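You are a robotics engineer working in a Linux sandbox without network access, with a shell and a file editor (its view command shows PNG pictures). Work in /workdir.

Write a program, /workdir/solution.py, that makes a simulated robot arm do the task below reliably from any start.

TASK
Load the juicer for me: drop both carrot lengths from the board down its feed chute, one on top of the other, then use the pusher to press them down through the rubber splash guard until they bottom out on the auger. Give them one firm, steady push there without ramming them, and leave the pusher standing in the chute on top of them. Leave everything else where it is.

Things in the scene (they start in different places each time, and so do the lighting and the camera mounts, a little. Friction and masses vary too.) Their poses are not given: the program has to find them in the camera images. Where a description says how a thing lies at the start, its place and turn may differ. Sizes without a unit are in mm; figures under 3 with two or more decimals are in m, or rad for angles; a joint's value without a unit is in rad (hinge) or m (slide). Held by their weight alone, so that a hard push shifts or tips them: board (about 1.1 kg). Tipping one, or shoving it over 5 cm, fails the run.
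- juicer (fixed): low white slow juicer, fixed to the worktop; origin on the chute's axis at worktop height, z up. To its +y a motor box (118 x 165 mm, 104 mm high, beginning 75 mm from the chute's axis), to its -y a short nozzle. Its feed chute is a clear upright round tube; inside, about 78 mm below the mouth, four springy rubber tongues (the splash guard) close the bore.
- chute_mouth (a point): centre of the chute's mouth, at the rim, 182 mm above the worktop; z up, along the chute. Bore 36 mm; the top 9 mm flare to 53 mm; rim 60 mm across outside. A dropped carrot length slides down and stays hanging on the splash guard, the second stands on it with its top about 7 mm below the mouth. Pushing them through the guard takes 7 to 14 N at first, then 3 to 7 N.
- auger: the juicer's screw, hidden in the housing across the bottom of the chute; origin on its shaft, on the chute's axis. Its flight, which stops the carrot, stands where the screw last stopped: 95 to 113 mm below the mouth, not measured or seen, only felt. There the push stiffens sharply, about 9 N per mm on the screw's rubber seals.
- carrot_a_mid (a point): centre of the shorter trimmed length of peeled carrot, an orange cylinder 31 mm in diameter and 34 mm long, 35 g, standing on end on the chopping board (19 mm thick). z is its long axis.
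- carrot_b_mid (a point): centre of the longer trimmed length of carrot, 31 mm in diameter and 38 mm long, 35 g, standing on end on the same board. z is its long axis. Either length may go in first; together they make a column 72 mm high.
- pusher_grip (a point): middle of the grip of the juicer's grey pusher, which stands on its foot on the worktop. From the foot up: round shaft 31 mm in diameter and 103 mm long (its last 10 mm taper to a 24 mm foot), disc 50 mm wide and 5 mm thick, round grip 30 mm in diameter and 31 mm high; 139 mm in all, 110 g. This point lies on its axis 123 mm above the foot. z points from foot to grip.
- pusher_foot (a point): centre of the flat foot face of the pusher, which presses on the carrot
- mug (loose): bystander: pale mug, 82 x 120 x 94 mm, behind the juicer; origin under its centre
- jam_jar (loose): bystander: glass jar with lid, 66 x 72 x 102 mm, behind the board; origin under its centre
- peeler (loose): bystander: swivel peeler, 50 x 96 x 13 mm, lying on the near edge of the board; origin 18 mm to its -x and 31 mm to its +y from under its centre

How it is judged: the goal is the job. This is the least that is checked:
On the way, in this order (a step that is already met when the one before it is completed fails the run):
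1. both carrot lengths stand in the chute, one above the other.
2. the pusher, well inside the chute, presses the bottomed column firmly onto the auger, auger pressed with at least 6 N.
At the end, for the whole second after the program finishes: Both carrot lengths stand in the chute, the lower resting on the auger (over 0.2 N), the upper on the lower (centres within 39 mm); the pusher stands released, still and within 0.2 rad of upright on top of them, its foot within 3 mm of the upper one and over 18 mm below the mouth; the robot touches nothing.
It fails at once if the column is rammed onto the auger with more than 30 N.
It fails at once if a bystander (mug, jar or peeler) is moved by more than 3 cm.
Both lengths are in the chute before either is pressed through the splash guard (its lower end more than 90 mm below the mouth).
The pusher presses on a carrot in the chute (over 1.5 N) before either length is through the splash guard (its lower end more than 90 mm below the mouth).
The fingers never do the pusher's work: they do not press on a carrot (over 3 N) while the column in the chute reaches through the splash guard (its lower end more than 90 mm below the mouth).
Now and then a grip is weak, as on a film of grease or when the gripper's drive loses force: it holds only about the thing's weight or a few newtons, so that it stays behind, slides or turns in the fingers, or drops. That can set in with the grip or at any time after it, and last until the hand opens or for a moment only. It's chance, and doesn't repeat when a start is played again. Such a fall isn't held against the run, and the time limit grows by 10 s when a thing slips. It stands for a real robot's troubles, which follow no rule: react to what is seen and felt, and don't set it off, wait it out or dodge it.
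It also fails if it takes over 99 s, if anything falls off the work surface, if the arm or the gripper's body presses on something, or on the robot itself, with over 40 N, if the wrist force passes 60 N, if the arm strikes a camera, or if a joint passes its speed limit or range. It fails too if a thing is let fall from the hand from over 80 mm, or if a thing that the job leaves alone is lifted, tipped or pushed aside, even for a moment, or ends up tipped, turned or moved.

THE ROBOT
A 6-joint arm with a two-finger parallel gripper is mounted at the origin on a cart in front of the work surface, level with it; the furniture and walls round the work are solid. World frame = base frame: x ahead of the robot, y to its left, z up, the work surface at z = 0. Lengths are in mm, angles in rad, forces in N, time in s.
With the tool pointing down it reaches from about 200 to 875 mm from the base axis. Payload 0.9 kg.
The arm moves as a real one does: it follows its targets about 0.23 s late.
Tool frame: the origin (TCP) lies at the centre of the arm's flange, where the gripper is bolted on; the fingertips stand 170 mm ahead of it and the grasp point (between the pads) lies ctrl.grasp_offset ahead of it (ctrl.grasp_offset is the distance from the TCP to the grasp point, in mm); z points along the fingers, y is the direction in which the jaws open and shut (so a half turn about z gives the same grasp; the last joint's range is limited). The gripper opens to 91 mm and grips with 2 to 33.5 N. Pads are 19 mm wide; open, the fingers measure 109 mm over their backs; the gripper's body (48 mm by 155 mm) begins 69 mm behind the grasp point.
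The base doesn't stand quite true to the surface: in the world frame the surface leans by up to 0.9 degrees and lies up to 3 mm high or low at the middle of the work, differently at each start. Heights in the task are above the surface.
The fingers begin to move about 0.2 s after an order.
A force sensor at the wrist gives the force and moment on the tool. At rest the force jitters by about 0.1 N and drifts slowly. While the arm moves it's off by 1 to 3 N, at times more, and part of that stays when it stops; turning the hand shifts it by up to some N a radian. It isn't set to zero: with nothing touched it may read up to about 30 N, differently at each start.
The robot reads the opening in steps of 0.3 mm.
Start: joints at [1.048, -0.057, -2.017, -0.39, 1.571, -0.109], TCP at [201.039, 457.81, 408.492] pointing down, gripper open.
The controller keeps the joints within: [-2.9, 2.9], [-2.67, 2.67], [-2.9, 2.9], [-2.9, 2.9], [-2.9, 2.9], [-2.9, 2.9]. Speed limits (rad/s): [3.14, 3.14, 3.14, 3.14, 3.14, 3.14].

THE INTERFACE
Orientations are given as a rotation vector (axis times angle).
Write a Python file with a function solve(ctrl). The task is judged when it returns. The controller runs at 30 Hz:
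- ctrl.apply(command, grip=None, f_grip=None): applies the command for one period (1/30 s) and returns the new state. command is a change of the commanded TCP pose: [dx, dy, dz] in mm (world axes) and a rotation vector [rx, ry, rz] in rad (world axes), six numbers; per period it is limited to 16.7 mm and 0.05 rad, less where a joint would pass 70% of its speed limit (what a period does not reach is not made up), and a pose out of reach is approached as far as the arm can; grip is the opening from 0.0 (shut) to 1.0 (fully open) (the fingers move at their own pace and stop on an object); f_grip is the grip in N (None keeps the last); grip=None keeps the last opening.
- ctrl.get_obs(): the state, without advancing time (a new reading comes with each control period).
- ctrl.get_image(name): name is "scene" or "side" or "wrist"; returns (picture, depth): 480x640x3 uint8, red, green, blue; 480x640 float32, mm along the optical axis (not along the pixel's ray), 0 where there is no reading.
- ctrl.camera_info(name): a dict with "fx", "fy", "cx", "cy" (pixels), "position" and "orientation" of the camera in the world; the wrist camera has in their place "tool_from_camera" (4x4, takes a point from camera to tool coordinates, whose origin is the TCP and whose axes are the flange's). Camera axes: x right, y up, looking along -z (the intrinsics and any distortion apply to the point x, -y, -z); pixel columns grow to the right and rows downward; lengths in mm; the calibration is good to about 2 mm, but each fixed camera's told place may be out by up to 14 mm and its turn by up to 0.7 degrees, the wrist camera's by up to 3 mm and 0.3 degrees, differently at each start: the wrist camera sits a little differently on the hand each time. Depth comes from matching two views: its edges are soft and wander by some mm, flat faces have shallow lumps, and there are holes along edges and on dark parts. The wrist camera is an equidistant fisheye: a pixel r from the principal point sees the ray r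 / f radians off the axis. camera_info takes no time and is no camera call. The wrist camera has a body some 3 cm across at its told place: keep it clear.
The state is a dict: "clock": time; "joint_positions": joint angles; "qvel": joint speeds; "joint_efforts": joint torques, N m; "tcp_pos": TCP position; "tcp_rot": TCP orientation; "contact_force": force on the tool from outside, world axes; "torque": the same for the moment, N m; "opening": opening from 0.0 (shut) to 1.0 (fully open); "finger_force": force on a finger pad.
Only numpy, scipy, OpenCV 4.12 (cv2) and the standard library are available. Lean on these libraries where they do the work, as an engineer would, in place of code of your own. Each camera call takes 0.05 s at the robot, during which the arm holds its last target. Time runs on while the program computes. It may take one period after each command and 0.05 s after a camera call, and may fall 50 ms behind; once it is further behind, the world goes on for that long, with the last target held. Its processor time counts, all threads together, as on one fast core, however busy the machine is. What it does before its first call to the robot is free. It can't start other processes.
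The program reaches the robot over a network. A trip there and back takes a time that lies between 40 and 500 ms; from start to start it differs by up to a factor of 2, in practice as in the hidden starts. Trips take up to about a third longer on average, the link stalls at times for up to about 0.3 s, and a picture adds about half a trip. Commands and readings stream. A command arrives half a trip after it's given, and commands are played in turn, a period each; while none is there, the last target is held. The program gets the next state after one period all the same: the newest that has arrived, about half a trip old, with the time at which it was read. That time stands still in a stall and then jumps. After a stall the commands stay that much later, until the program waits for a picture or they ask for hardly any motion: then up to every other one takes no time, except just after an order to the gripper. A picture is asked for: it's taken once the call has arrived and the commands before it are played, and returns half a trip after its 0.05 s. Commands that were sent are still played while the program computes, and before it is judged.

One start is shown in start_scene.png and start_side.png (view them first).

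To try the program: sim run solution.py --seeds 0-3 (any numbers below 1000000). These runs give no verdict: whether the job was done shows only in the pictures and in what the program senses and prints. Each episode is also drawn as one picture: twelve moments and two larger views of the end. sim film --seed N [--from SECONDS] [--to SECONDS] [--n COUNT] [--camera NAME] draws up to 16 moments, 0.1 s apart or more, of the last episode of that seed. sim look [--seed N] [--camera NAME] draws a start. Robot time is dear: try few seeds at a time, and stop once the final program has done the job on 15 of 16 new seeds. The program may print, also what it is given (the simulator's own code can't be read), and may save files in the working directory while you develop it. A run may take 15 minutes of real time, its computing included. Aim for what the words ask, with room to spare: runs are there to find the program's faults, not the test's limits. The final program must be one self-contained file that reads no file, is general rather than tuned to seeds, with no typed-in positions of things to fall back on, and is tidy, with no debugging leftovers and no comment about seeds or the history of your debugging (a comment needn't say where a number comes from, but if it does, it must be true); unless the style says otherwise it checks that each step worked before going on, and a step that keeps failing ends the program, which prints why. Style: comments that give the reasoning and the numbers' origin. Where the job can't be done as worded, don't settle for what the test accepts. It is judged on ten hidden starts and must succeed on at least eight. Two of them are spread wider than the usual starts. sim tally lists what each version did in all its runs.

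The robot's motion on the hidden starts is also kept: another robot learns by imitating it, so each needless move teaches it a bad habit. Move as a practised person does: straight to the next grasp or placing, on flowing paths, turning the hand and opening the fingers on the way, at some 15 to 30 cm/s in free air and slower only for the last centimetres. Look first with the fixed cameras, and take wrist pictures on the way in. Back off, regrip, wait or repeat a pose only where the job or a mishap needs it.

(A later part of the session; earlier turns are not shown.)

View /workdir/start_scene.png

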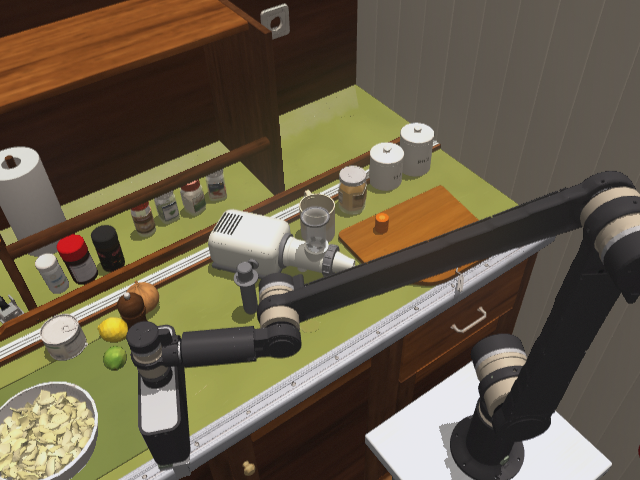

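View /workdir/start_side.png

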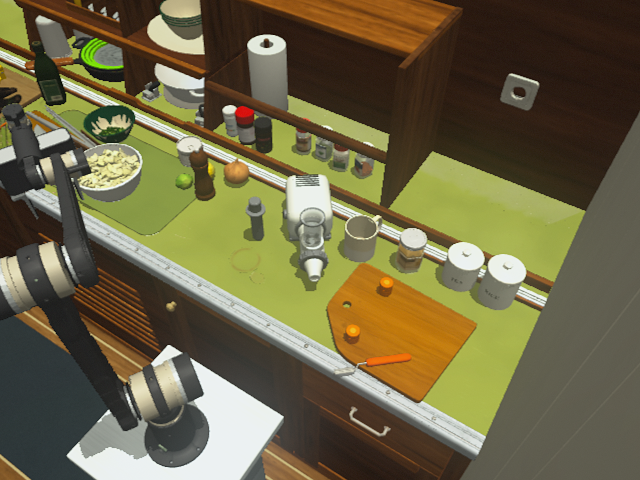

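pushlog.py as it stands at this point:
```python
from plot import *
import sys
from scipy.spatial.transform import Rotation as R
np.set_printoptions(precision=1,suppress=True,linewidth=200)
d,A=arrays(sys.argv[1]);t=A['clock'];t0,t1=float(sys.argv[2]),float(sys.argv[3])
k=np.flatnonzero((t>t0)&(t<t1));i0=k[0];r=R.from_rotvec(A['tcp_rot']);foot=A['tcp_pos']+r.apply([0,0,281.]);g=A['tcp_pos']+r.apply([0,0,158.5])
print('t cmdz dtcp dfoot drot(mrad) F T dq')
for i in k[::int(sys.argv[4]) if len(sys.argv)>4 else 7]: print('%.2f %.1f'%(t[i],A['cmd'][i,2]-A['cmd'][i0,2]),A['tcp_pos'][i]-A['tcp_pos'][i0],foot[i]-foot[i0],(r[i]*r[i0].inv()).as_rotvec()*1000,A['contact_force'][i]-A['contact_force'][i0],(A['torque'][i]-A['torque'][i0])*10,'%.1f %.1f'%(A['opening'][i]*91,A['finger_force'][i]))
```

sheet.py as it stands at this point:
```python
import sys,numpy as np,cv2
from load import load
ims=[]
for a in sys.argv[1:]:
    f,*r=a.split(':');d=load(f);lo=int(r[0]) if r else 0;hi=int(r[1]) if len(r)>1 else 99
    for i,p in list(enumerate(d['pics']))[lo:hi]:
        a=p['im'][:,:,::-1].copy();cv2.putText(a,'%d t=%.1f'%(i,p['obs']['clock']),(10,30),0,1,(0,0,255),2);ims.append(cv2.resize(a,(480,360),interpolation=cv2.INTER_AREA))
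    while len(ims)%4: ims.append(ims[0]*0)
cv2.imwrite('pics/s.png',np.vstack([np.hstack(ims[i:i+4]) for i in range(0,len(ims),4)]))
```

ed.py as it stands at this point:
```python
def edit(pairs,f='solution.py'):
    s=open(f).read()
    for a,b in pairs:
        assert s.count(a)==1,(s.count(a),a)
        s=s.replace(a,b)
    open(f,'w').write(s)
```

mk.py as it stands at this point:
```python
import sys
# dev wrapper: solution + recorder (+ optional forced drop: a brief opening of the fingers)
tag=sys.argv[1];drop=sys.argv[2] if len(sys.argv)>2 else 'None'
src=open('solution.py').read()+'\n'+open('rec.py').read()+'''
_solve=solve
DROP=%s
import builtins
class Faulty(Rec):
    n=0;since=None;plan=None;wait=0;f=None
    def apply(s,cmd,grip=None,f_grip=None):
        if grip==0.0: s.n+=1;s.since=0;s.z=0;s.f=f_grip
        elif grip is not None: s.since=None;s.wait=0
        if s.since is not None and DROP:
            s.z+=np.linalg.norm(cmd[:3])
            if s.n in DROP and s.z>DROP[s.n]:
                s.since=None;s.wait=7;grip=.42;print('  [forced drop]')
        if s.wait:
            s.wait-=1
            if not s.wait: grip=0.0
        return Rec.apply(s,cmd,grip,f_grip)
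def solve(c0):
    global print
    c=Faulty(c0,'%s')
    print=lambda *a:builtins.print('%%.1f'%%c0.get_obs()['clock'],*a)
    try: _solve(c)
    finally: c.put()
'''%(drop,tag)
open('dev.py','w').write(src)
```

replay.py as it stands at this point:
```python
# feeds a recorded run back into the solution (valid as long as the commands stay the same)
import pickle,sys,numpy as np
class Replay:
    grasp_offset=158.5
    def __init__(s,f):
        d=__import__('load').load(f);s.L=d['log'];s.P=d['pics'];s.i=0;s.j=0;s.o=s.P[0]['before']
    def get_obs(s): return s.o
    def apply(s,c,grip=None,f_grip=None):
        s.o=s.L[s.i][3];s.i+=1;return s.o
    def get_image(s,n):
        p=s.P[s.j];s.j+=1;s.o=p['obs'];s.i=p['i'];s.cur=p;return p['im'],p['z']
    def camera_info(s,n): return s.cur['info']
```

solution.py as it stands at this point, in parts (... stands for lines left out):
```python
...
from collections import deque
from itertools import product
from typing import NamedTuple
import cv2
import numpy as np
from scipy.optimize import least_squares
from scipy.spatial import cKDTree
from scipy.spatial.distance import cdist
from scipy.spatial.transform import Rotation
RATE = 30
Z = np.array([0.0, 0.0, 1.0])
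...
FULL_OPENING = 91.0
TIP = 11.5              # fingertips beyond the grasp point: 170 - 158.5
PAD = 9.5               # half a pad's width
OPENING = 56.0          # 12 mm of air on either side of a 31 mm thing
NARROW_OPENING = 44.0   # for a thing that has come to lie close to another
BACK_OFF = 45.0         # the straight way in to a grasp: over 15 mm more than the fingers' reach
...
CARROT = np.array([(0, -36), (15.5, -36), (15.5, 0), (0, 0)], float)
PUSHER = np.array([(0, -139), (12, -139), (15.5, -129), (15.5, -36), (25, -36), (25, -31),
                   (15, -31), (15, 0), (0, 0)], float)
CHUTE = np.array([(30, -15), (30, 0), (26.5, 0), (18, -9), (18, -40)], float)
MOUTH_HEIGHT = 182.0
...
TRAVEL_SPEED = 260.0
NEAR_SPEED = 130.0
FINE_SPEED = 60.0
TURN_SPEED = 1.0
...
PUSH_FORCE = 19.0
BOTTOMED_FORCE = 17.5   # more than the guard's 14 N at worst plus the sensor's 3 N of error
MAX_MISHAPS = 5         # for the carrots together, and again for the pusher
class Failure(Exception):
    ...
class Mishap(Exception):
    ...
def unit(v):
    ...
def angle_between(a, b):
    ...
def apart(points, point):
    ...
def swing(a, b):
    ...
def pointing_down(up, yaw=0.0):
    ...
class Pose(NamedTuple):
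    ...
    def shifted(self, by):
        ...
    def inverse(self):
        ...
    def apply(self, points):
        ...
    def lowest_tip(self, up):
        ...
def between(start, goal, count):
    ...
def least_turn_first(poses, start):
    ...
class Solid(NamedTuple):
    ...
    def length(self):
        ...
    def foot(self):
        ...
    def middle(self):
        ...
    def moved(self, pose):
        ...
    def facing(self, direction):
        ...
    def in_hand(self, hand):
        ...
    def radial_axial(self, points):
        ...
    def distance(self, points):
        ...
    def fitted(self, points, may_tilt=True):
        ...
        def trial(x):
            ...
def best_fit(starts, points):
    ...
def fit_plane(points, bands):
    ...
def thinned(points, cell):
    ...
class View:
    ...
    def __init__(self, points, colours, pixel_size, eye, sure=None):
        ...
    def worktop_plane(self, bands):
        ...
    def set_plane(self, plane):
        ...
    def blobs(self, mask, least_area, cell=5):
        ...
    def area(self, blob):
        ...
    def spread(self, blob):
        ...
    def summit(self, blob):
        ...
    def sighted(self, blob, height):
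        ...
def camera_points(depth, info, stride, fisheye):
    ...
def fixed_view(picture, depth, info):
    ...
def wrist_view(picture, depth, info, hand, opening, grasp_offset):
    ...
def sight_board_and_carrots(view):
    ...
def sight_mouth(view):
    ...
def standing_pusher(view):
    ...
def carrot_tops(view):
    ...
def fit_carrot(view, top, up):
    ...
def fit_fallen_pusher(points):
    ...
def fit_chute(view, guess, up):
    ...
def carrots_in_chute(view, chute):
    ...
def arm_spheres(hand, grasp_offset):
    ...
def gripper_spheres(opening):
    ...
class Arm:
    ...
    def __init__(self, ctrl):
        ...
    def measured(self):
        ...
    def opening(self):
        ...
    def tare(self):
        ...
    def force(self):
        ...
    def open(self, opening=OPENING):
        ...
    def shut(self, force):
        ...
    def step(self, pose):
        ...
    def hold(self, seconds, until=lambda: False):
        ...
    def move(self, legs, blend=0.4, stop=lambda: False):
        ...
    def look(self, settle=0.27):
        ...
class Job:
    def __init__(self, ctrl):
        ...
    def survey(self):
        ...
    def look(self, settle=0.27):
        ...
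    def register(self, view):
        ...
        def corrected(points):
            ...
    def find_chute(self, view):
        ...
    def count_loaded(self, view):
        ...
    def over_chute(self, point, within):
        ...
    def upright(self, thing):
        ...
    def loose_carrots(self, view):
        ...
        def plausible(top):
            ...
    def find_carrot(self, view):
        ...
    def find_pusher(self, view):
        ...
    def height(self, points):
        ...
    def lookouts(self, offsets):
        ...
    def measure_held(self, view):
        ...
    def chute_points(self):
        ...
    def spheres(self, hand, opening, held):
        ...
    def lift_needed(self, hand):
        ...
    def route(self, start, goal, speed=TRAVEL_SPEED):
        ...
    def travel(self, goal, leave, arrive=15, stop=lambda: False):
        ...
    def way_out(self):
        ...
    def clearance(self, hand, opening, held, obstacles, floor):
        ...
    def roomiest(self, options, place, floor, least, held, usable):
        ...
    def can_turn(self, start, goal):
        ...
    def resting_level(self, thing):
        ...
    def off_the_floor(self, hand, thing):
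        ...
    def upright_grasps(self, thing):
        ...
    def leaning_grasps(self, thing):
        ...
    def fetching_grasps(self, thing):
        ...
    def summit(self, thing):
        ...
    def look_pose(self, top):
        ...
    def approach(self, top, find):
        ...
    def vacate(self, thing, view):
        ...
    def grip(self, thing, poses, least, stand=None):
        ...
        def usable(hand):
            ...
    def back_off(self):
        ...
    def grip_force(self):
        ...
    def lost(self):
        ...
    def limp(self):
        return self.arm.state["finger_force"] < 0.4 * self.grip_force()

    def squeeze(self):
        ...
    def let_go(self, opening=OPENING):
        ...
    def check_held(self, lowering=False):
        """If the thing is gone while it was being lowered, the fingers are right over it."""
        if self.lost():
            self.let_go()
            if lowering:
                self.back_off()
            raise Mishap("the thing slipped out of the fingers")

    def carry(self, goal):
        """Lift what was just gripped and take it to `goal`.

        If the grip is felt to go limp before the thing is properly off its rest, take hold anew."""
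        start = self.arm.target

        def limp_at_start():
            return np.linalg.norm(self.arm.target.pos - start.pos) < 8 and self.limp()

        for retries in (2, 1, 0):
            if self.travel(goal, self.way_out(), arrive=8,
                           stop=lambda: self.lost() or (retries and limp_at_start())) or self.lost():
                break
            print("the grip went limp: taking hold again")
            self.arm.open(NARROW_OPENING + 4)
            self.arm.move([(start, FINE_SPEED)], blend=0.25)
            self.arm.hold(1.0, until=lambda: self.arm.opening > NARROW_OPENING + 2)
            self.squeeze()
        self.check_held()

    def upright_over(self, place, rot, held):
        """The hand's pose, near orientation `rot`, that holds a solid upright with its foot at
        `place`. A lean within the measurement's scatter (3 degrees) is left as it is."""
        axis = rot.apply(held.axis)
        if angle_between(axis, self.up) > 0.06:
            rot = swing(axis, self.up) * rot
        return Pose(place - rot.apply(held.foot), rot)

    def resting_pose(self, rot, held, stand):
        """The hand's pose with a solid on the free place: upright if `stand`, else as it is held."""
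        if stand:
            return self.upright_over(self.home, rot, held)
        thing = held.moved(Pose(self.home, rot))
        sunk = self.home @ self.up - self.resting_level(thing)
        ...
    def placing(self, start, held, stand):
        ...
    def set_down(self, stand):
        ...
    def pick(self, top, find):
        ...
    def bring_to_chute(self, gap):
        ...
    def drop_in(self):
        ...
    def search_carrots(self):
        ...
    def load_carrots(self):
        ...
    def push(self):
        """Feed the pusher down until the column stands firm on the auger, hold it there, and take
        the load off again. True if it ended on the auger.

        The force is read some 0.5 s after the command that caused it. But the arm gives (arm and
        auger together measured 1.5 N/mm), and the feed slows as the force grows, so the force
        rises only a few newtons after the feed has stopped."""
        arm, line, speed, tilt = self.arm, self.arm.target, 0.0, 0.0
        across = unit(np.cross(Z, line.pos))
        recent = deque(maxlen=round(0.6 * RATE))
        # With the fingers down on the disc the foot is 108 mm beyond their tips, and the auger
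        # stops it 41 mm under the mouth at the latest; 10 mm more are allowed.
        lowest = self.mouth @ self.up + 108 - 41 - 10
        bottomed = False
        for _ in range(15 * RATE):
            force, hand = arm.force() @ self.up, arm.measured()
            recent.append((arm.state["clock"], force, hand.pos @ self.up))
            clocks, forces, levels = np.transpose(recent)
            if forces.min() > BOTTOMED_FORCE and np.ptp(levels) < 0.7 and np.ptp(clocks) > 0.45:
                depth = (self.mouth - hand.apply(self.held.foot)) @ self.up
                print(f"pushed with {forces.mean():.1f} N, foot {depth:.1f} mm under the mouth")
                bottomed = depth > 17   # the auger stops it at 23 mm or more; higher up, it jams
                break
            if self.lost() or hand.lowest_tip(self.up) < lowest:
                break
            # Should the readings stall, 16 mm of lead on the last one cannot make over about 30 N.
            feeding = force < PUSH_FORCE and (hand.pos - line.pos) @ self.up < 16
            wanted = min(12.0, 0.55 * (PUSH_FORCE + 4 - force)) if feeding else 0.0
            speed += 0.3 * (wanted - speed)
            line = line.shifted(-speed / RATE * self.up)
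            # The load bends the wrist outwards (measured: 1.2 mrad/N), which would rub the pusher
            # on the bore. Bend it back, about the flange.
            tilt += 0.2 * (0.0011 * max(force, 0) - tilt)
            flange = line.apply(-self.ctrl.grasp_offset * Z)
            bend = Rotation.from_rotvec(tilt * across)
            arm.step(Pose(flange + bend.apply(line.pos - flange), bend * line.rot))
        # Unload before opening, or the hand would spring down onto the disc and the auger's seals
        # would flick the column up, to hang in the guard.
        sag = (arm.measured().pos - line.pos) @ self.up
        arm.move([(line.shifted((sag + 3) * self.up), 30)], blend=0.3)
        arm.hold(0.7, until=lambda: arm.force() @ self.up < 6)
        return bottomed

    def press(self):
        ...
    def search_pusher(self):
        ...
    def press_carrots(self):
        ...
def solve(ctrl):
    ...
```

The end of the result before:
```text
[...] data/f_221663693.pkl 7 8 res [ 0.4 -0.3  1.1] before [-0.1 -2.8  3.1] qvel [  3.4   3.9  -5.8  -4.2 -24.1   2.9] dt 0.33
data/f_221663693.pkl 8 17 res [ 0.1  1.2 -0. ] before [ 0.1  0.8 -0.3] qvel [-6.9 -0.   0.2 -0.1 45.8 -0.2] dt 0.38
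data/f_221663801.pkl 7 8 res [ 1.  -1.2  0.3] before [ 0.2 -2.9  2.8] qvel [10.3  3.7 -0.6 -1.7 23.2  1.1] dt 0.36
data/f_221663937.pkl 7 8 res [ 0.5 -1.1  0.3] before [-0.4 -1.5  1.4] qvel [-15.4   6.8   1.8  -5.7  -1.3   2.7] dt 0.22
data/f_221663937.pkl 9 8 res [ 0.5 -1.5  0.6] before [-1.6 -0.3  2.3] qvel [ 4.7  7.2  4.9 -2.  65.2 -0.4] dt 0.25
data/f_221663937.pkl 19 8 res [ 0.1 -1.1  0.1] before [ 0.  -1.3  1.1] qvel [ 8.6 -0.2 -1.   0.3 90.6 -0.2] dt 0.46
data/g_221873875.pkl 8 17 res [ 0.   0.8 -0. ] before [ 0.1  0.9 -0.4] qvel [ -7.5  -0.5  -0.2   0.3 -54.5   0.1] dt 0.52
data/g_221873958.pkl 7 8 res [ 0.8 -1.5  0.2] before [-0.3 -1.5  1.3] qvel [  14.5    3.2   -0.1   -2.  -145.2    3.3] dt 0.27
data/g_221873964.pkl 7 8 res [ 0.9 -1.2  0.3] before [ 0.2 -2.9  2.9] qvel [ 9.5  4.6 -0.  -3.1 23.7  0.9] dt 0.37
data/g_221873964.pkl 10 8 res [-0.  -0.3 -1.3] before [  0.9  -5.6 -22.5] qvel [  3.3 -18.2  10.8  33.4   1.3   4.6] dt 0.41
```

```bash
cd /workdir; python3 mk.py h; sim run dev.py --seeds 13-20 | grep -v drawn
```

```text
seed 13: ran (37.4 s, 0.4 s of it while the program computed)
  peaks (forces smoothed over 0.04 s; joint_speed as a share of its limit): {'wrist_N': 18.55, 'joint_speed': 0.25}
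  printed:
    /workdir/data/h_222130761.pkl
    33.0 pushed with 18.9 N, foot 38.2 mm under the mouth
    36.0 pusher left with its foot 35.2 mm under the mouth, leaning 0.02 rad
    36.0 done: both carrots are down on the auger, with the pusher standing on them
seed 14: ran (37.63 s, 0.38 s of it while the program computed)
  peaks (forces smoothed over 0.04 s; joint_speed as a share of its limit): {'wrist_N': 18.4, 'joint_speed': 0.25}
  printed:
    /workdir/data/h_222130458.pkl
    32.9 pushed with 18.4 N, foot 40.4 mm under the mouth
    36.2 pusher left with its foot 36.9 mm under the mouth, leaning 0.02 rad
    36.2 done: both carrots are down on the auger, with the pusher standing on them
seed 15: ran (36.93 s, 0.42 s of it while the program computed)
  peaks (forces smoothed over 0.04 s; joint_speed as a share of its limit): {'wrist_N': 19.18, 'joint_speed': 0.22}
  printed:
    /workdir/data/h_222130494.pkl
    32.3 pushed with 18.7 N, foot 34.8 mm under the mouth
    35.5 pusher left with its foot 31.1 mm under the mouth, leaning 0.03 rad
    35.5 done: both carrots are down on the auger, with the pusher standing on them
seed 16: ran (39.76 s, 0.39 s of it while the program computed)
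  peaks (forces smoothed over 0.04 s; joint_speed as a share of its limit): {'wrist_N': 19.48, 'joint_speed': 0.21}
  printed:
    /workdir/data/h_222130483.pkl
    6.6 the grip went limp: taking hold again
    8.3 the grip went limp: taking hold again
    35.4 pushed with 18.4 N, foot 32.1 mm under the mouth
    38.4 pusher left with its foot 29.1 mm under the mouth, leaning 0.02 rad
    38.4 done: both carrots are down on the auger, with the pusher standing on them
seed 17: ran (37.05 s, 0.35 s of it while the program computed)
  peaks (forces smoothed over 0.04 s; joint_speed as a share of its limit): {'wrist_N': 19.66, 'joint_speed': 0.23}
  printed:
    /workdir/data/h_222229396.pkl
    32.5 pushed with 18.8 N, foot 32.0 mm under the mouth
    35.7 pusher left with its foot 29.5 mm under the mouth, leaning 0.02 rad
    35.7 done: both carrots are down on the auger, with the pusher standing on them
seed 18: ran (37.98 s, 0.38 s of it while the program computed)
  peaks (forces smoothed over 0.04 s; joint_speed as a share of its limit): {'wrist_N': 17.55, 'joint_speed': 0.23}
  printed:
    /workdir/data/h_222238966.pkl
    33.5 pushed with 18.4 N, foot 47.5 mm under the mouth
    36.6 pusher left with its foot 38.6 mm under the mouth, leaning 0.04 rad
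    36.6 done: both carrots are down on the auger, with the pusher standing on them
seed 19: ran (37.43 s, 0.28 s of it while the program computed)
  peaks (forces smoothed over 0.04 s; joint_speed as a share of its limit): {'wrist_N': 19.01, 'joint_speed': 0.34}
  printed:
    /workdir/data/h_222252548.pkl
    32.9 pushed with 19.1 N, foot 41.2 mm under the mouth
    36.1 pusher left with its foot 38.0 mm under the mouth, leaning 0.01 rad
    36.1 done: both carrots are down on the auger, with the pusher standing on them
seed 20: ran (36.48 s, 0.33 s of it while the program computed)
  peaks (forces smoothed over 0.04 s; joint_speed as a share of its limit): {'wrist_N': 19.55, 'joint_speed': 0.25}
  printed:
    /workdir/data/h_222256092.pkl
    32.0 pushed with 19.4 N, foot 35.5 mm under the mouth
    35.1 pusher left with its foot 32.3 mm under the mouth, leaning 0.01 rad
    35.1 done: both carrots are down on the auger, with the pusher standing on them
8 run
```

```bash
cd /workdir; python3 plot.py data/h_222130483.pkl 4 14; cp pics/p.png pics/p0.png; python3 plot.py data/h_222238966.pkl 20 37; python3 pushlog.py data/h_222238966.pkl 26.5 36 7; python3 sheet.py data/h_222238966.pkl:6;python3 pushlog.py data/h_222130494.pkl 31 35.5 4
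```

View /workdir/pics/p0.png

View /workdir/pics/p.png

View /workdir/pics/s.png

```text
t cmdz dtcp dfoot drot(mrad) F T dq
26.51 0.0 [0. 0. 0.] [0. 0. 0.] [0. 0. 0.] [0. 0. 0.] [0. 0. 0.] 29.3 22.8
26.73 -21.9 [ 0.2 -0.5 -0.1] [ 0.2 -0.4 -0.1] [ 0.3  0.1 -0.1] [-0.4 -0.2 -0.1] [-0.1  0.2  0.1] 29.3 22.8
26.98 -36.5 [  1.1  -0.7 -11. ] [  1.6  -0.7 -11. ] [ 0.1 -1.9  0.5] [-0.   0.6 -0.3] [-0.   0.1 -0.2] 29.3 22.8
27.20 -40.0 [  1.7  -0.8 -29.3] [  1.6  -0.7 -29.3] [0.5 0.2 1. ] [-0.  -0.7 -0.7] [-0.1 -0.1  0.1] 29.3 22.8
27.44 -41.9 [  1.7  -1.2 -40.2] [  1.7  -1.  -40.2] [0.6 0.  0.3] [ 0.3  0.  -0.1] [ 0.  -0.  -0.2] 29.3 22.8
27.68 -44.7 [  1.7  -1.5 -43.3] [  1.9  -1.4 -43.3] [ 0.4 -0.6 -0.3] [ 0.2  0.1 -0.4] [-0.1 -0.  -0.1] 29.3 22.8
27.91 -47.5 [  1.7  -1.5 -45.9] [  1.9  -1.4 -45.9] [ 0.4 -0.5 -0.4] [0.4 0.1 0.1] [ 0.  -0.  -0.1] 29.3 22.8
28.12 -50.3 [  1.8  -1.8 -47.3] [  2.7  -1.8 -47.3] [-0.1 -3.1 -0.8] [-0.1 -0.   2.6] [-0.2  0.   0. ] 29.3 22.8
28.38 -52.9 [  1.8  -1.9 -50.1] [  2.7  -1.9 -50. ] [-0.1 -3.1 -1. ] [-0.2  0.3  3.2] [-0.3 -0.1 -0.2] 29.3 22.8
28.61 -55.5 [  1.8  -2.1 -53.5] [  1.9  -2.  -53.5] [ 0.4 -0.4 -1.4] [-0.2  0.1  3.9] [-0.3 -0.2 -0.1] 29.3 23.4
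28.83 -58.0 [  1.9  -2.  -55.3] [  2.2  -2.  -55.3] [ 0.2 -0.9 -1.4] [-0.3  0.   5.9] [-0.3 -0.2  0. ] 29.6 22.9
29.06 -60.2 [  2.1  -2.  -56.6] [  2.9  -2.  -56.6] [-0.1 -2.8 -1.4] [-0.4  0.1  7.9] [-0.  0. -0.] 29.6 22.9
29.29 -62.2 [  2.2  -1.9 -58.3] [  3.   -2.  -58.2] [-0.1 -2.9 -1.4] [-0.4 -0.2  9.2] [-0.  -0.2 -0.1] 29.6 22.8
29.54 -64.1 [  2.2  -2.  -60.8] [  2.3  -1.9 -60.8] [ 0.2 -0.4 -1.8] [0.2 0.4 7.7] [-0.1 -0.7 -0.2] 29.6 22.7
29.77 -66.2 [  1.8  -2.1 -66.5] [ -1.   -1.8 -66.6] [ 1.1 10.  -0.1] [-0.4 -0.5  3.1] [-0.7 -0.3  0. ] 29.6 22.8
29.99 -68.7 [  1.9  -1.7 -68.3] [ -0.8  -1.5 -68.3] [ 0.8  9.6 -1.2] [ 0.1 -0.5  3.3] [-0.9  0.3 -0.1] 29.3 22.8
30.23 -71.2 [  2.   -1.4 -70.1] [  0.3  -1.3 -70.1] [0.4 6.1 0.6] [ 0.  -0.2  3.1] [-0.9  0.1 -0.1] 29.3 22.8
30.41 -73.8 [  2.   -1.3 -71.8] [  0.8  -1.2 -71.8] [0.5 4.2 0.5] [-0.3 -0.4  2.9] [-0.7 -0.2 -0.1] 29.3 22.8
30.71 -76.4 [  2.1  -1.3 -74.8] [  1.3  -1.1 -74.8] [ 0.5  2.7 -0.3] [-0.2 -0.4  3.4] [-1.1  0.  -0.1] 29.3 22.8
30.93 -79.0 [  2.1  -1.3 -77.4] [  1.3  -1.1 -77.4] [ 0.7  2.9 -0.7] [ 0.2 -0.7  3. ] [-0.9 -0.3  0.1] 29.3 22.8
31.16 -81.6 [  2.1  -1.2 -79.9] [  1.3  -1.  -80. ] [ 0.8  3.  -2.4] [-0.3 -0.4  3.5] [-0.9  0.   0.1] 29.3 22.9
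31.41 -84.2 [  2.1  -1.2 -82.7] [  1.3  -1.  -82.7] [ 0.7  3.  -1.2] [ 0.2 -0.6  2.3] [-0.9 -0.4 -0. ] 29.3 22.8
31.62 -86.8 [  2.2  -1.3 -84.7] [  1.7  -1.1 -84.7] [0.6 1.9 0.6] [ 0.3 -0.3  4.5] [-1.  -0.1 -0.2] 29.3 22.9
31.88 -89.2 [  2.5  -1.3 -85.2] [  3.5  -1.4 -85.2] [-0.3 -3.4 -0.6] [-0.4 -0.2  8.1] [-0.6 -0.2 -0. ] 29.6 23.1
32.11 -91.2 [  2.8  -1.2 -85.6] [  4.9  -1.5 -85.6] [-0.9 -7.6 -0.6] [-0.7  0.  11.2] [0.2 1.1 0.1] 29.6 23.1
32.33 -92.9 [  3.   -1.2 -85.9] [  5.6  -1.5 -85.8] [-1.  -9.3 -0.4] [-0.8  0.4 13. ] [ 0.3  1.3 -0.1] 29.6 22.9
32.57 -94.2 [  3.3  -1.2 -86. ] [  6.7  -1.5 -85.9] [ -1.1 -12.1  -0.4] [-1.4  0.4 14.3] [ 0.4  2.1 -0. ] 29.6 22.9
32.79 -95.4 [  3.5  -1.2 -86.3] [  7.   -1.5 -86.2] [ -1.2 -12.5   0.4] [-1.2  0.6 16.5] [ 0.3  2.2 -0.2] 29.6 23.0
33.04 -96.2 [  3.7  -1.2 -86.6] [  7.3  -1.5 -86.6] [ -1.2 -12.8   0.1] [-1.5  0.3 18.5] [0.3 2.3 0. ] 29.6 23.0
33.26 -96.9 [  3.6  -1.1 -86.7] [  7.2  -1.5 -86.6] [ -1.3 -13.    0.2] [-1.3  0.3 18.9] [ 0.3  1.9 -0.1] 29.6 22.8
33.50 -97.5 [  3.7  -1.1 -86.7] [  7.3  -1.5 -86.6] [ -1.3 -13.    0.1] [-1.3  0.2 18.9] [0.4 2.1 0.1] 29.6 22.9
33.74 -95.5 [  3.6  -1.1 -86.7] [  7.2  -1.5 -86.6] [ -1.3 -13.    0.1] [-1.2  0.2 18.8] [ 0.3  2.  -0. ] 29.6 22.8
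33.97 -88.7 [  3.6  -1.1 -86.7] [  7.3  -1.5 -86.6] [ -1.3 -13.    0.1] [-1.3  0.2 18.7] [ 0.4  1.9 -0.1] 29.6 22.8
34.19 -82.4 [  3.8  -1.1 -86.6] [  6.9  -1.5 -86.6] [ -1.2 -10.7   0.2] [-0.5  0.1 17.9] [ 0.3  1.4 -0. ] 29.6 22.8
34.43 -81.5 [  2.9  -1.1 -86.2] [  3.9  -1.3 -86.2] [-0.9 -3.3  0.3] [-0.1 -0.6 10.1] [-0.4 -0.4  0.1] 29.6 22.3
34.66 -81.5 [  2.5  -1.  -85.9] [  2.6  -1.1 -85.9] [-0.4 -0.2  0.4] [ 0.3 -0.8  6.7] [-1.4 -1.   0. ] 29.6 22.8
34.91 -81.5 [  2.4  -1.  -85.4] [  2.4  -1.  -85.4] [-0.2  0.1  0.3] [ 0.1 -0.8  6. ] [-1.5 -1.2  0. ] 29.6 22.8
35.14 -81.5 [  2.2  -0.9 -85.3] [  1.9  -0.9 -85.3] [0.2 1.1 0.3] [ 0.3 -0.9  5.1] [-1.7 -1.1  0. ] 29.6 22.8
35.38 -73.4 [  2.1   0.4 -85.6] [  1.5   1.1 -85.6] [2.8 2.3 4.1] [ 0.1 -0.   2.3] [ 0.1 -0.1 -0. ] 46.7 0.8
35.61 -44.7 [  1.9  -0.2 -85.1] [  0.4   1.3 -85.1] [5.4 5.1 1.8] [ 0.  -0.4  0.7] [-0.1 -0.  -0.1] 55.9 0.0
35.84 -19.7 [  2.   -1.5 -66.7] [  1.4  -1.7 -66.7] [-0.8  2.2 -0.3] [ 0.3 -0.1  0.8] [-0.1 -0.1 -0.1] 55.9 0.0
t cmdz dtcp dfoot drot(mrad) F T dq
31.05 0.0 [0. 0. 0.] [0. 0. 0.] [0. 0. 0.] [0. 0. 0.] [0. 0. 0.] 29.3 32.1
31.18 -0.7 [ 0.1 -0.  -0.1] [ 0.4 -0.  -0.1] [-0.1 -0.9 -0. ] [-0.2  0.1  1.3] [ 0.   0.3 -0.1] 29.3 32.1
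31.31 -1.3 [ 0.2 -0.  -0.4] [ 0.4 -0.1 -0.4] [-0.3 -0.8  0. ] [-0.1 -0.   2.4] [ 0.2  0.4 -0. ] 29.3 32.1
31.45 -1.8 [ 0.2 -0.  -0.4] [ 0.4 -0.1 -0.4] [-0.4 -1.   0. ] [-0.2 -0.   2.8] [ 0.3  0.4 -0. ] 29.3 32.1
31.57 -2.2 [-0.1 -0.  -0.4] [ 0.2 -0.2 -0.4] [-0.5 -1.1  0. ] [-0.   0.2  2.8] [ 0.6  0.2 -0.1] 29.3 32.0
31.72 -2.6 [-0.3 -0.  -0.4] [ 0.1 -0.2 -0.4] [-0.5 -1.4  0. ] [-0.3  0.   3. ] [ 0.7  0.3 -0. ] 29.3 32.0
31.85 -3.0 [-0.2 -0.  -0.4] [ 0.6 -0.3 -0.4] [-0.8 -2.8 -0.1] [ 0.  -0.   3.6] [ 0.6 -0.1 -0.2] 29.3 32.1
31.98 -3.4 [-0.1 -0.  -0.5] [ 0.6 -0.3 -0.5] [-0.9 -2.6 -0.1] [-0.4 -0.1  4. ] [ 0.5  0.2 -0.1] 29.3 32.1
32.12 -3.7 [-0.1 -0.  -0.6] [ 0.7 -0.3 -0.6] [-0.9 -2.9 -0. ] [-0.3  0.2  4.5] [ 0.4  0.4 -0.1] 29.3 32.1
32.23 -4.0 [-0.1 -0.1 -0.7] [ 0.9 -0.3 -0.7] [-1.  -3.3 -0. ] [-0.1  0.   5. ] [ 0.5  0.6 -0.2] 29.3 32.1
32.38 -4.0 [-0.  -0.1 -0.8] [ 1.  -0.4 -0.8] [-1.1 -3.6 -0.1] [-0.2 -0.   5.2] [ 0.4  0.7 -0.1] 29.3 32.1
32.52 -2.8 [ 0.  -0.1 -0.8] [ 1.  -0.4 -0.8] [-1.1 -3.7 -0.1] [-0.2  0.2  5.4] [ 0.5  0.9 -0.1] 29.3 32.1
32.65 0.8 [ 0.  -0.1 -0.8] [ 1.1 -0.4 -0.8] [-1.1 -3.7 -0.1] [-0.3  0.1  5.4] [ 0.5  0.9 -0.1] 29.3 32.1
32.78 4.7 [ 0.  -0.1 -0.8] [ 1.1 -0.4 -0.8] [-1.1 -3.7 -0.1] [-0.3 -0.   5.3] [ 0.4  0.8 -0.1] 29.3 32.1
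32.92 8.5 [-0.  -0.1 -0.7] [ 0.7 -0.4 -0.7] [-1.1 -2.5 -0.1] [0.  0.2 3.1] [ 0.7  0.3 -0. ] 29.3 32.1
33.04 10.3 [ 0.2 -0.  -0.7] [-0.  -0.4 -0.7] [-1.1  0.8 -0.1] [0.3 0.6 2.2] [ 0.8 -0.3 -0.1] 29.3 32.0
33.17 10.4 [ 0.  -0.  -0.4] [-1.  -0.3 -0.4] [-0.9  3.7 -0.1] [ 1.   0.5 -2.9] [ 0.9 -2.3  0.1] 29.3 32.0
33.30 10.4 [-0.2 -0.  -0.1] [-1.7 -0.2 -0.1] [-0.6  5.3 -0. ] [ 1.6  0.3 -6. ] [ 0.8 -4.1  0.2] 29.3 32.0
33.43 10.4 [-0.4  0.   0.2] [-2.1  0.1  0.2] [ 0.3  6.  -0. ] [ 1.6  0.8 -7.1] [ 1.4 -3.8 -0.1] 29.3 32.0
33.58 10.4 [-0.4  0.   0.4] [-2.1  0.2  0.4] [ 0.6  5.9 -0. ] [ 1.5  0.9 -6.9] [ 1.5 -3.7 -0. ] 29.3 32.0
33.72 10.4 [-0.4  0.   0.5] [-2.1  0.2  0.5] [ 0.6  6.  -0. ] [ 1.3  0.7 -7.1] [ 1.4 -3.8  0.1] 29.3 32.0
33.84 10.4 [-0.4  0.   0.5] [-2.1  0.2  0.5] [ 0.6  6.1 -0. ] [ 1.3  0.6 -7.2] [ 1.7 -3.9  0. ] 29.3 32.0
33.98 10.4 [-0.4  0.   0.5] [-2.1  0.2  0.5] [ 0.6  6.1 -0. ] [ 1.3  0.7 -7.2] [ 1.5 -3.9  0. ] 29.3 32.0
34.12 10.4 [-0.4  0.   0.5] [-2.1  0.2  0.5] [ 0.6  6.1 -0. ] [ 1.4  0.6 -7.2] [ 1.6 -3.8  0. ] 29.3 32.0
34.25 12.0 [-0.9  1.4 -0.9] [-3.8  5.  -0.8] [12.9 10.6  1.7] [  1.3   3.  -14.1] [ 9.4 -6.1  0.1] 35.5 0.0
34.26 21.9 [-0.9  1.6 -0.9] [-3.9  5.2 -0.8] [12.7 10.7  2.2] [  1.4   3.1 -13.7] [ 9.6 -6.2  0.3] 36.6 0.0
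34.51 38.5 [-1.   1.6 -1. ] [-4.1  2.8 -1. ] [ 4.  11.   4.8] [  2.1   2.9 -13.7] [ 9.  -6.1  0.1] 55.9 0.0
34.61 55.8 [-0.9  1.5 -0.3] [-3.8  3.7 -0.3] [ 7.8 10.3  3.8] [  2.1   2.7 -13.5] [ 8.9 -6.   0.2] 55.9 0.0
34.78 70.1 [-0.7  0.5  4.7] [-3.1  1.2  4.7] [2.5 8.5 1.7] [  2.4   2.2 -14.1] [ 9.  -5.9  0. ] 55.9 0.0
34.91 75.1 [-0.5  0.  14.6] [-2.5  0.5 14.6] [1.8 7.1 0.7] [  2.2   3.1 -14. ] [ 8.9 -6.1  0.1] 55.9 0.0
35.05 75.4 [-0.2 -0.3 30.4] [-1.8  0.4 30.4] [ 2.4  5.6 -0.1] [  1.9   2.7 -14.1] [ 9.  -6.   0.2] 55.9 0.0
35.17 75.4 [-0.1 -0.6 45.3] [-1.5  0.1 45.3] [ 2.4  4.7 -0.4] [  2.    2.6 -14. ] [ 8.9 -6.   0.2] 55.9 0.0
```

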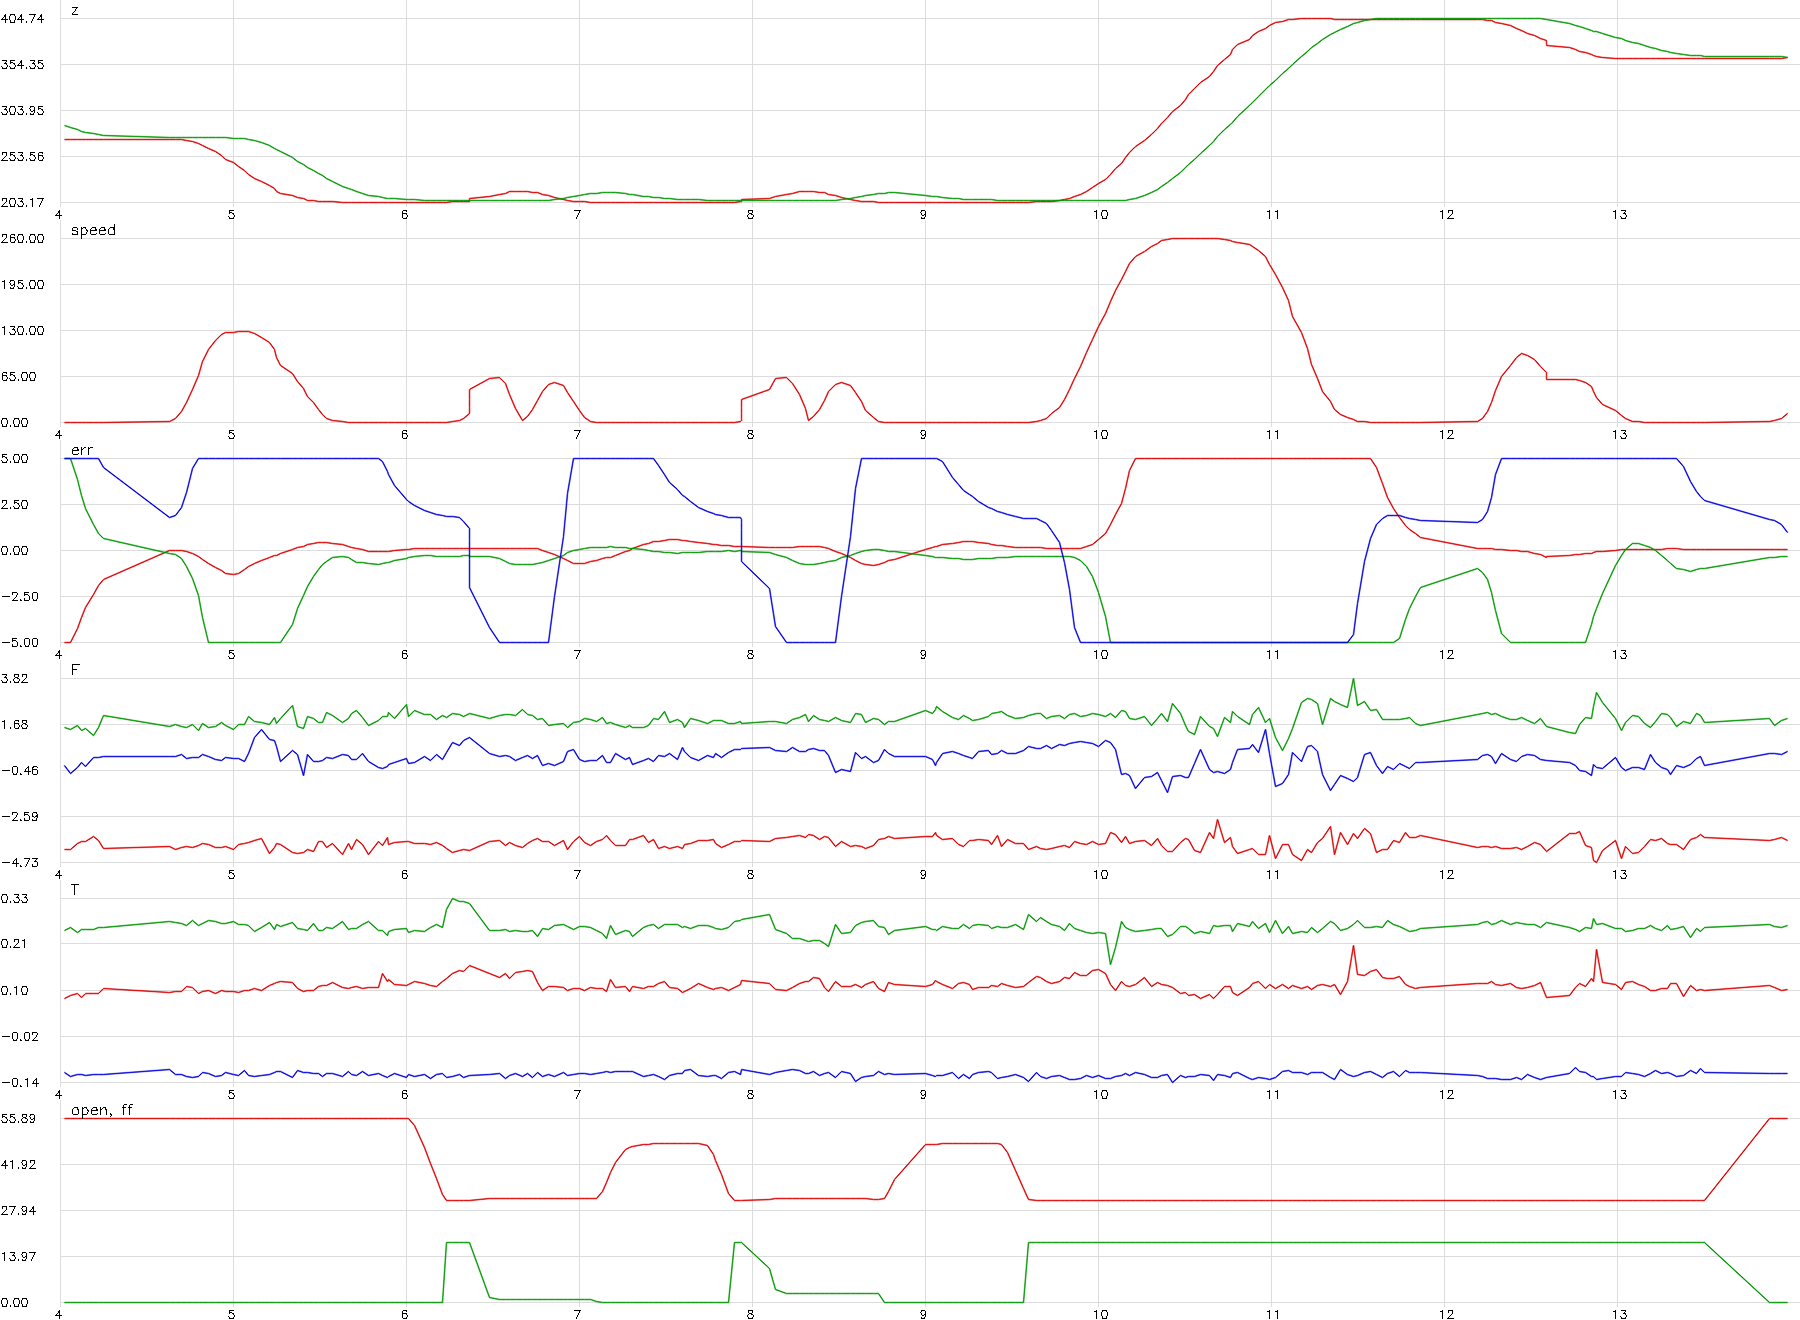

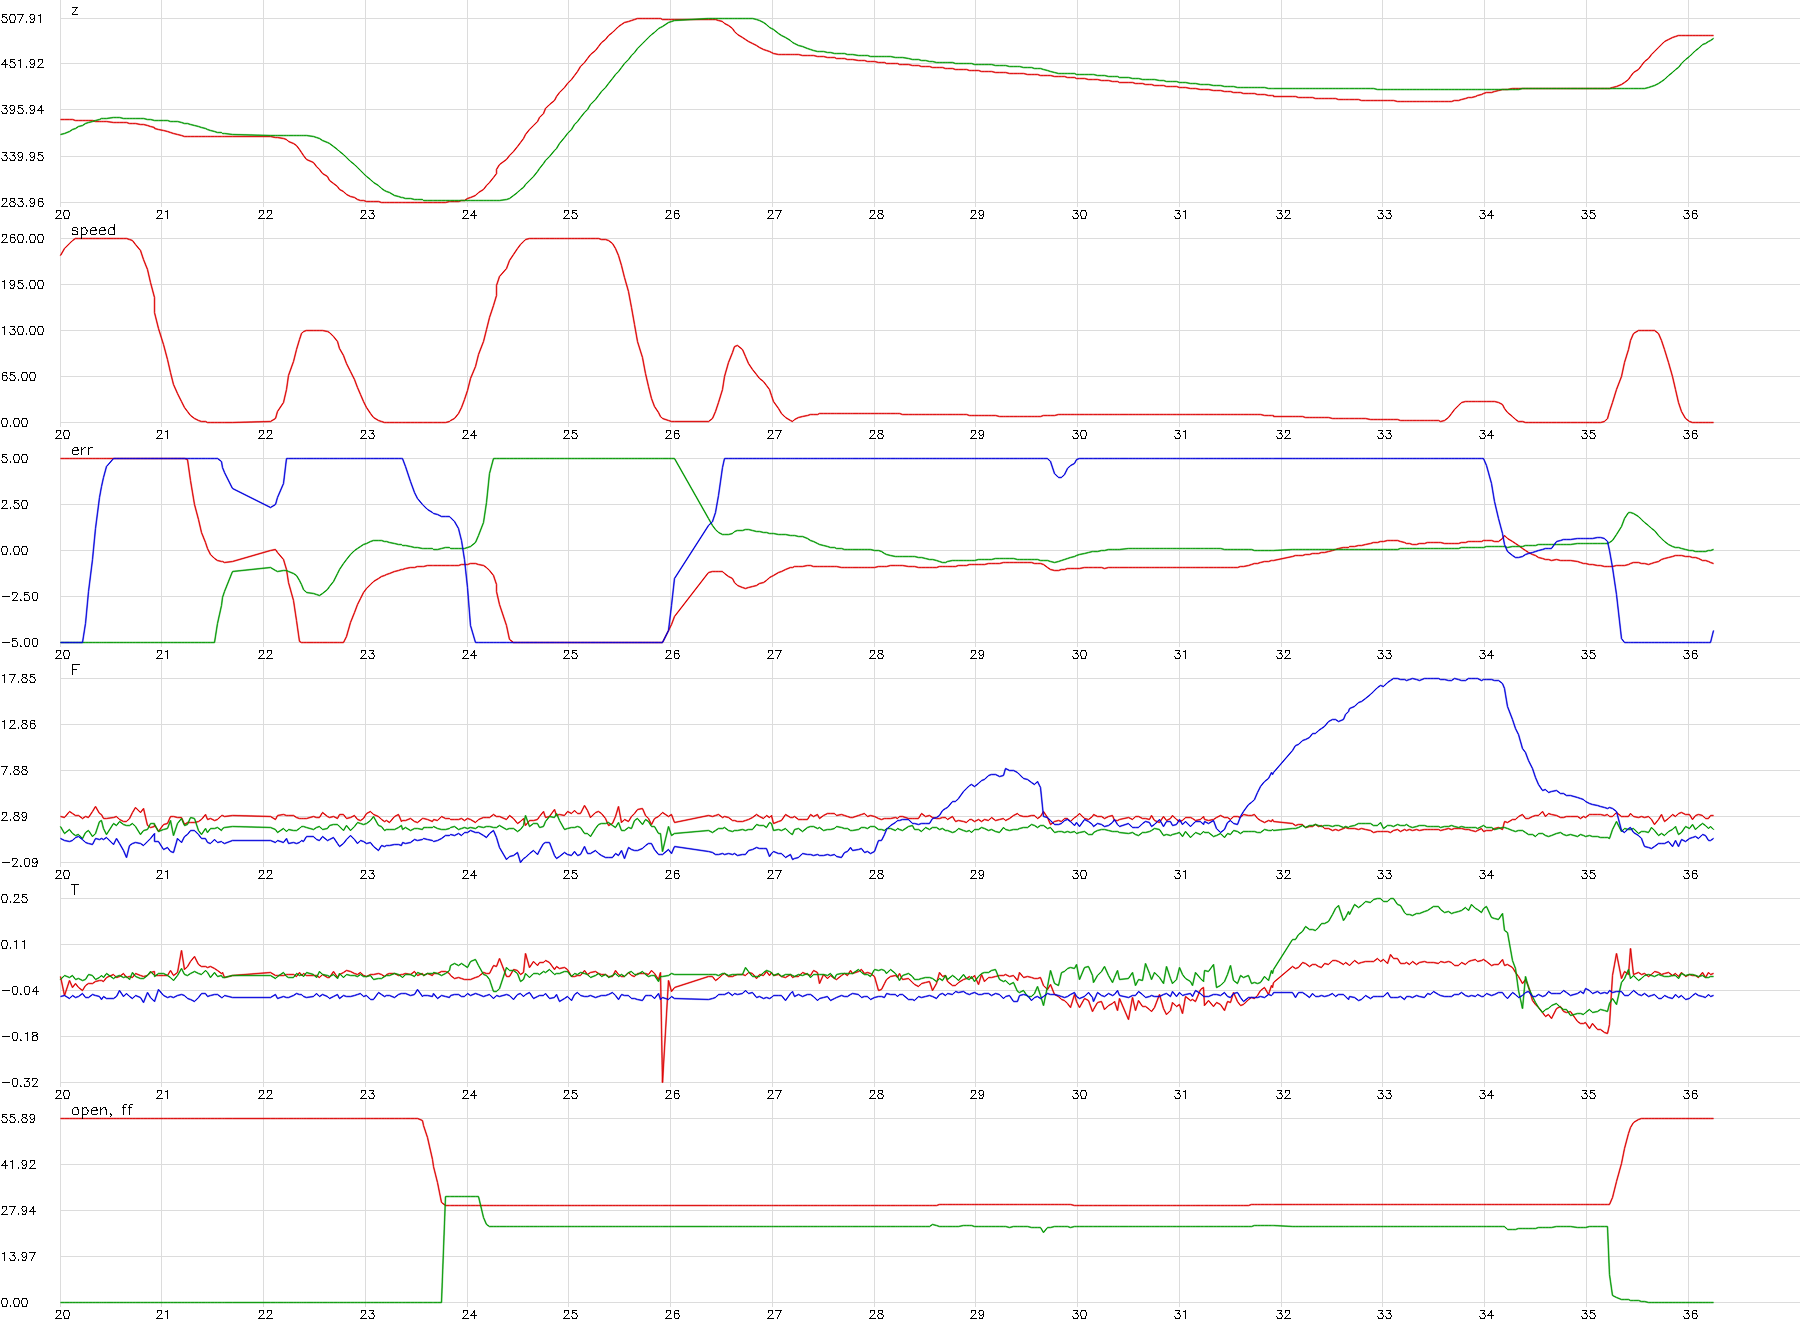

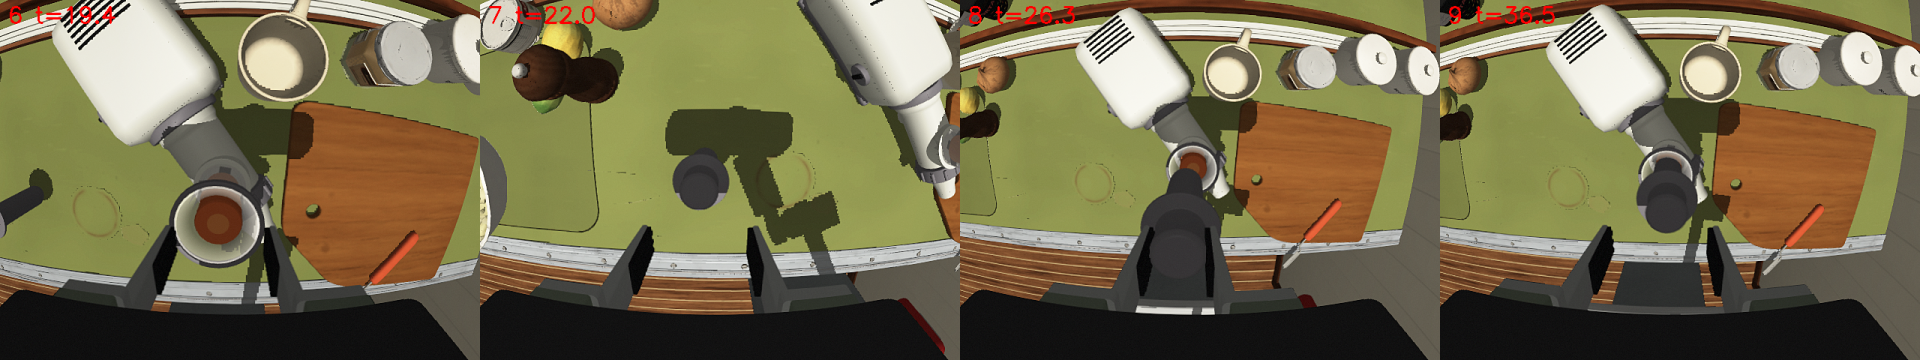

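```bash
cd /workdir; python3 - <<'E'
from ed import edit
s=open('solution.py').read()
a=s.index('    def carry(self');b=s.index('    def upright_over(')
s=s[:a]+'''    def carry(self, goal):
        """Lift what was just gripped and take it to `goal`. If the grip is felt to weaken while
        the thing is still over its place, put it back and take hold anew."""
        arm, start = self.arm, self.arm.target

        def weak_at_start():
            return self.limp() and np.linalg.norm(arm.target.pos - start.pos) < 40

        for retries in (2, 1, 0):
            if self.travel(goal, self.way_out(), arrive=8,
                           stop=lambda: self.lost() or (retries and weak_at_start())):
                break
            # Whether the fingers still have it shows only once the arm has caught up.
            arm.hold(0.7, until=lambda: self.lost()
                     or np.linalg.norm(arm.measured().pos - arm.target.pos) < 6)
            self.check_held()
            print("the grip has weakened: taking hold again")
            arm.tare()
            arm.move([(start, FINE_SPEED)], blend=0.25,
                     stop=lambda: self.lost() or arm.force() @ self.up > 8)
            self.check_held(lowering=True)
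            arm.open(NARROW_OPENING)
            arm.hold(1.0, until=lambda: arm.opening > NARROW_OPENING - 2.5)
            if arm.target.pos[2] > start.pos[2] + 0.5:
                arm.move([(start, FINE_SPEED)], blend=0.25)
            self.squeeze()
        self.check_held()

'''+s[b:]
open('solution.py','w').write(s)
edit([
('''        return self.arm.state["finger_force"] < 0.4 * self.grip_force()''','''        """A sound grip reads what was ordered, to within a newton."""
        return self.arm.state["finger_force"] < 0.8 * self.grip_force()'''),
('''        # would flick the column up, to hang in the guard.
''','''        # would flick the column up, to hang in the guard. The extra 6 mm are for the seals' 2 mm
        # of rebound and the 4 mm that the arm's servo has wound up.
'''),
('(sag + 3) * self.up), 30)','(sag + 6) * self.up), 35)'),
('arm.hold(0.7, until=lambda: arm.force() @ self.up < 6)','arm.hold(0.5, until=lambda: arm.force() @ self.up < 10)'),
])
s=open('mk.py').read()
s=s.replace('''            if s.n in DROP and s.z>DROP[s.n]:
''','''            w=DROP.get(s.n)
            if isinstance(w,tuple):
                if s.z>w[0]: s.since=None;f_grip=2.;print('  [forced weak]')
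            elif w is not None and (s.z>w if w>0 else s.pic and s.z-s.pic>-w-1):
''').replace("s.z=0;s.f","s.z=0;s.pic=0;s.f").replace("    def apply(s,cmd,grip=None,f_grip=None):\n        if grip==0.0","    def get_image(s,n):\n        s.pic=getattr(s,'z',0);return Rec.get_image(s,n)\n    def apply(s,cmd,grip=None,f_grip=None):\n        if grip==0.0")
open('mk.py','w').write(s)
E
# 1: stays behind; 2 (retake) sound; 3: second carrot dropped at the chute hover; 4: pusher weakens early; 5: pusher weak in mid-carry
python3 mk.py i "{1:3,3:-1,4:(2,),5:(150,)}"; sim run dev.py --seeds 21-22 | grep -v drawn
python3 mk.py j "{1:-1,3:-1}"; sim run dev.py --seeds 23-24 | grep -v drawn
```

```text
seed 21: ran (52.52 s, 2.77 s of it while the program computed)
  peaks (forces smoothed over 0.04 s; joint_speed as a share of its limit): {'wrist_N': 20.34, 'joint_speed': 0.26}
  printed:
    /workdir/data/i_222447100.pkl
    6.4   [forced drop]
    7.6 carrot: the thing slipped out of the fingers
    23.9   [forced drop]
    26.5 carrot: the carrot is not seen in the chute
    32.6 carrot: the fingers did not close on the thing
    39.3 carrot: the fingers did not close on the thing
    46.5 carrot: the fingers did not close on the thing
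    51.0 carrot: the fingers did not close on the thing
    51.0 stopped: loading the carrots keeps going wrong
seed 22: ran (47.98 s, 0.79 s of it while the program computed)
  peaks (forces smoothed over 0.04 s; joint_speed as a share of its limit): {'wrist_N': 20.21, 'joint_speed': 0.24}
  printed:
    /workdir/data/i_222447785.pkl
    6.7   [forced drop]
    8.1 carrot: the thing slipped out of the fingers
    25.0   [forced drop]
    31.6   [forced weak]
    32.4 the grip has weakened: taking hold again
    35.5   [forced weak]
    43.6 pushed with 19.2 N, foot 41.5 mm under the mouth
    46.6 pusher left with its foot 37.1 mm under the mouth, leaning 0.03 rad
    46.6 done: both carrots are down on the auger, with the pusher standing on them
2 run
seed 23: ran (46.16 s, 0.5 s of it while the program computed)
  peaks (forces smoothed over 0.04 s; joint_speed as a share of its limit): {'wrist_N': 18.54, 'joint_speed': 0.38}
  printed:
    /workdir/data/j_222610069.pkl
    8.5   [forced drop]
    11.0 carrot: the carrot is not seen in the chute
    18.1 carrot: the fingers did not close on the thing
    28.0   [forced drop]
    42.1 pushed with 18.2 N, foot 32.0 mm under the mouth
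    44.8 pusher left with its foot 29.3 mm under the mouth, leaning 0.02 rad
    44.8 done: both carrots are down on the auger, with the pusher standing on them
seed 24: ran (40.15 s, 0.41 s of it while the program computed)
  peaks (forces smoothed over 0.04 s; joint_speed as a share of its limit): {'wrist_N': 19.3, 'joint_speed': 0.25}
  printed:
    /workdir/data/j_222609790.pkl
    6.8 the grip has weakened: taking hold again
    19.5   [forced drop]
    36.2 pushed with 18.7 N, foot 40.5 mm under the mouth
    38.8 pusher left with its foot 37.7 mm under the mouth, leaning 0.03 rad
    38.8 done: both carrots are down on the auger, with the pusher standing on them
2 run
```

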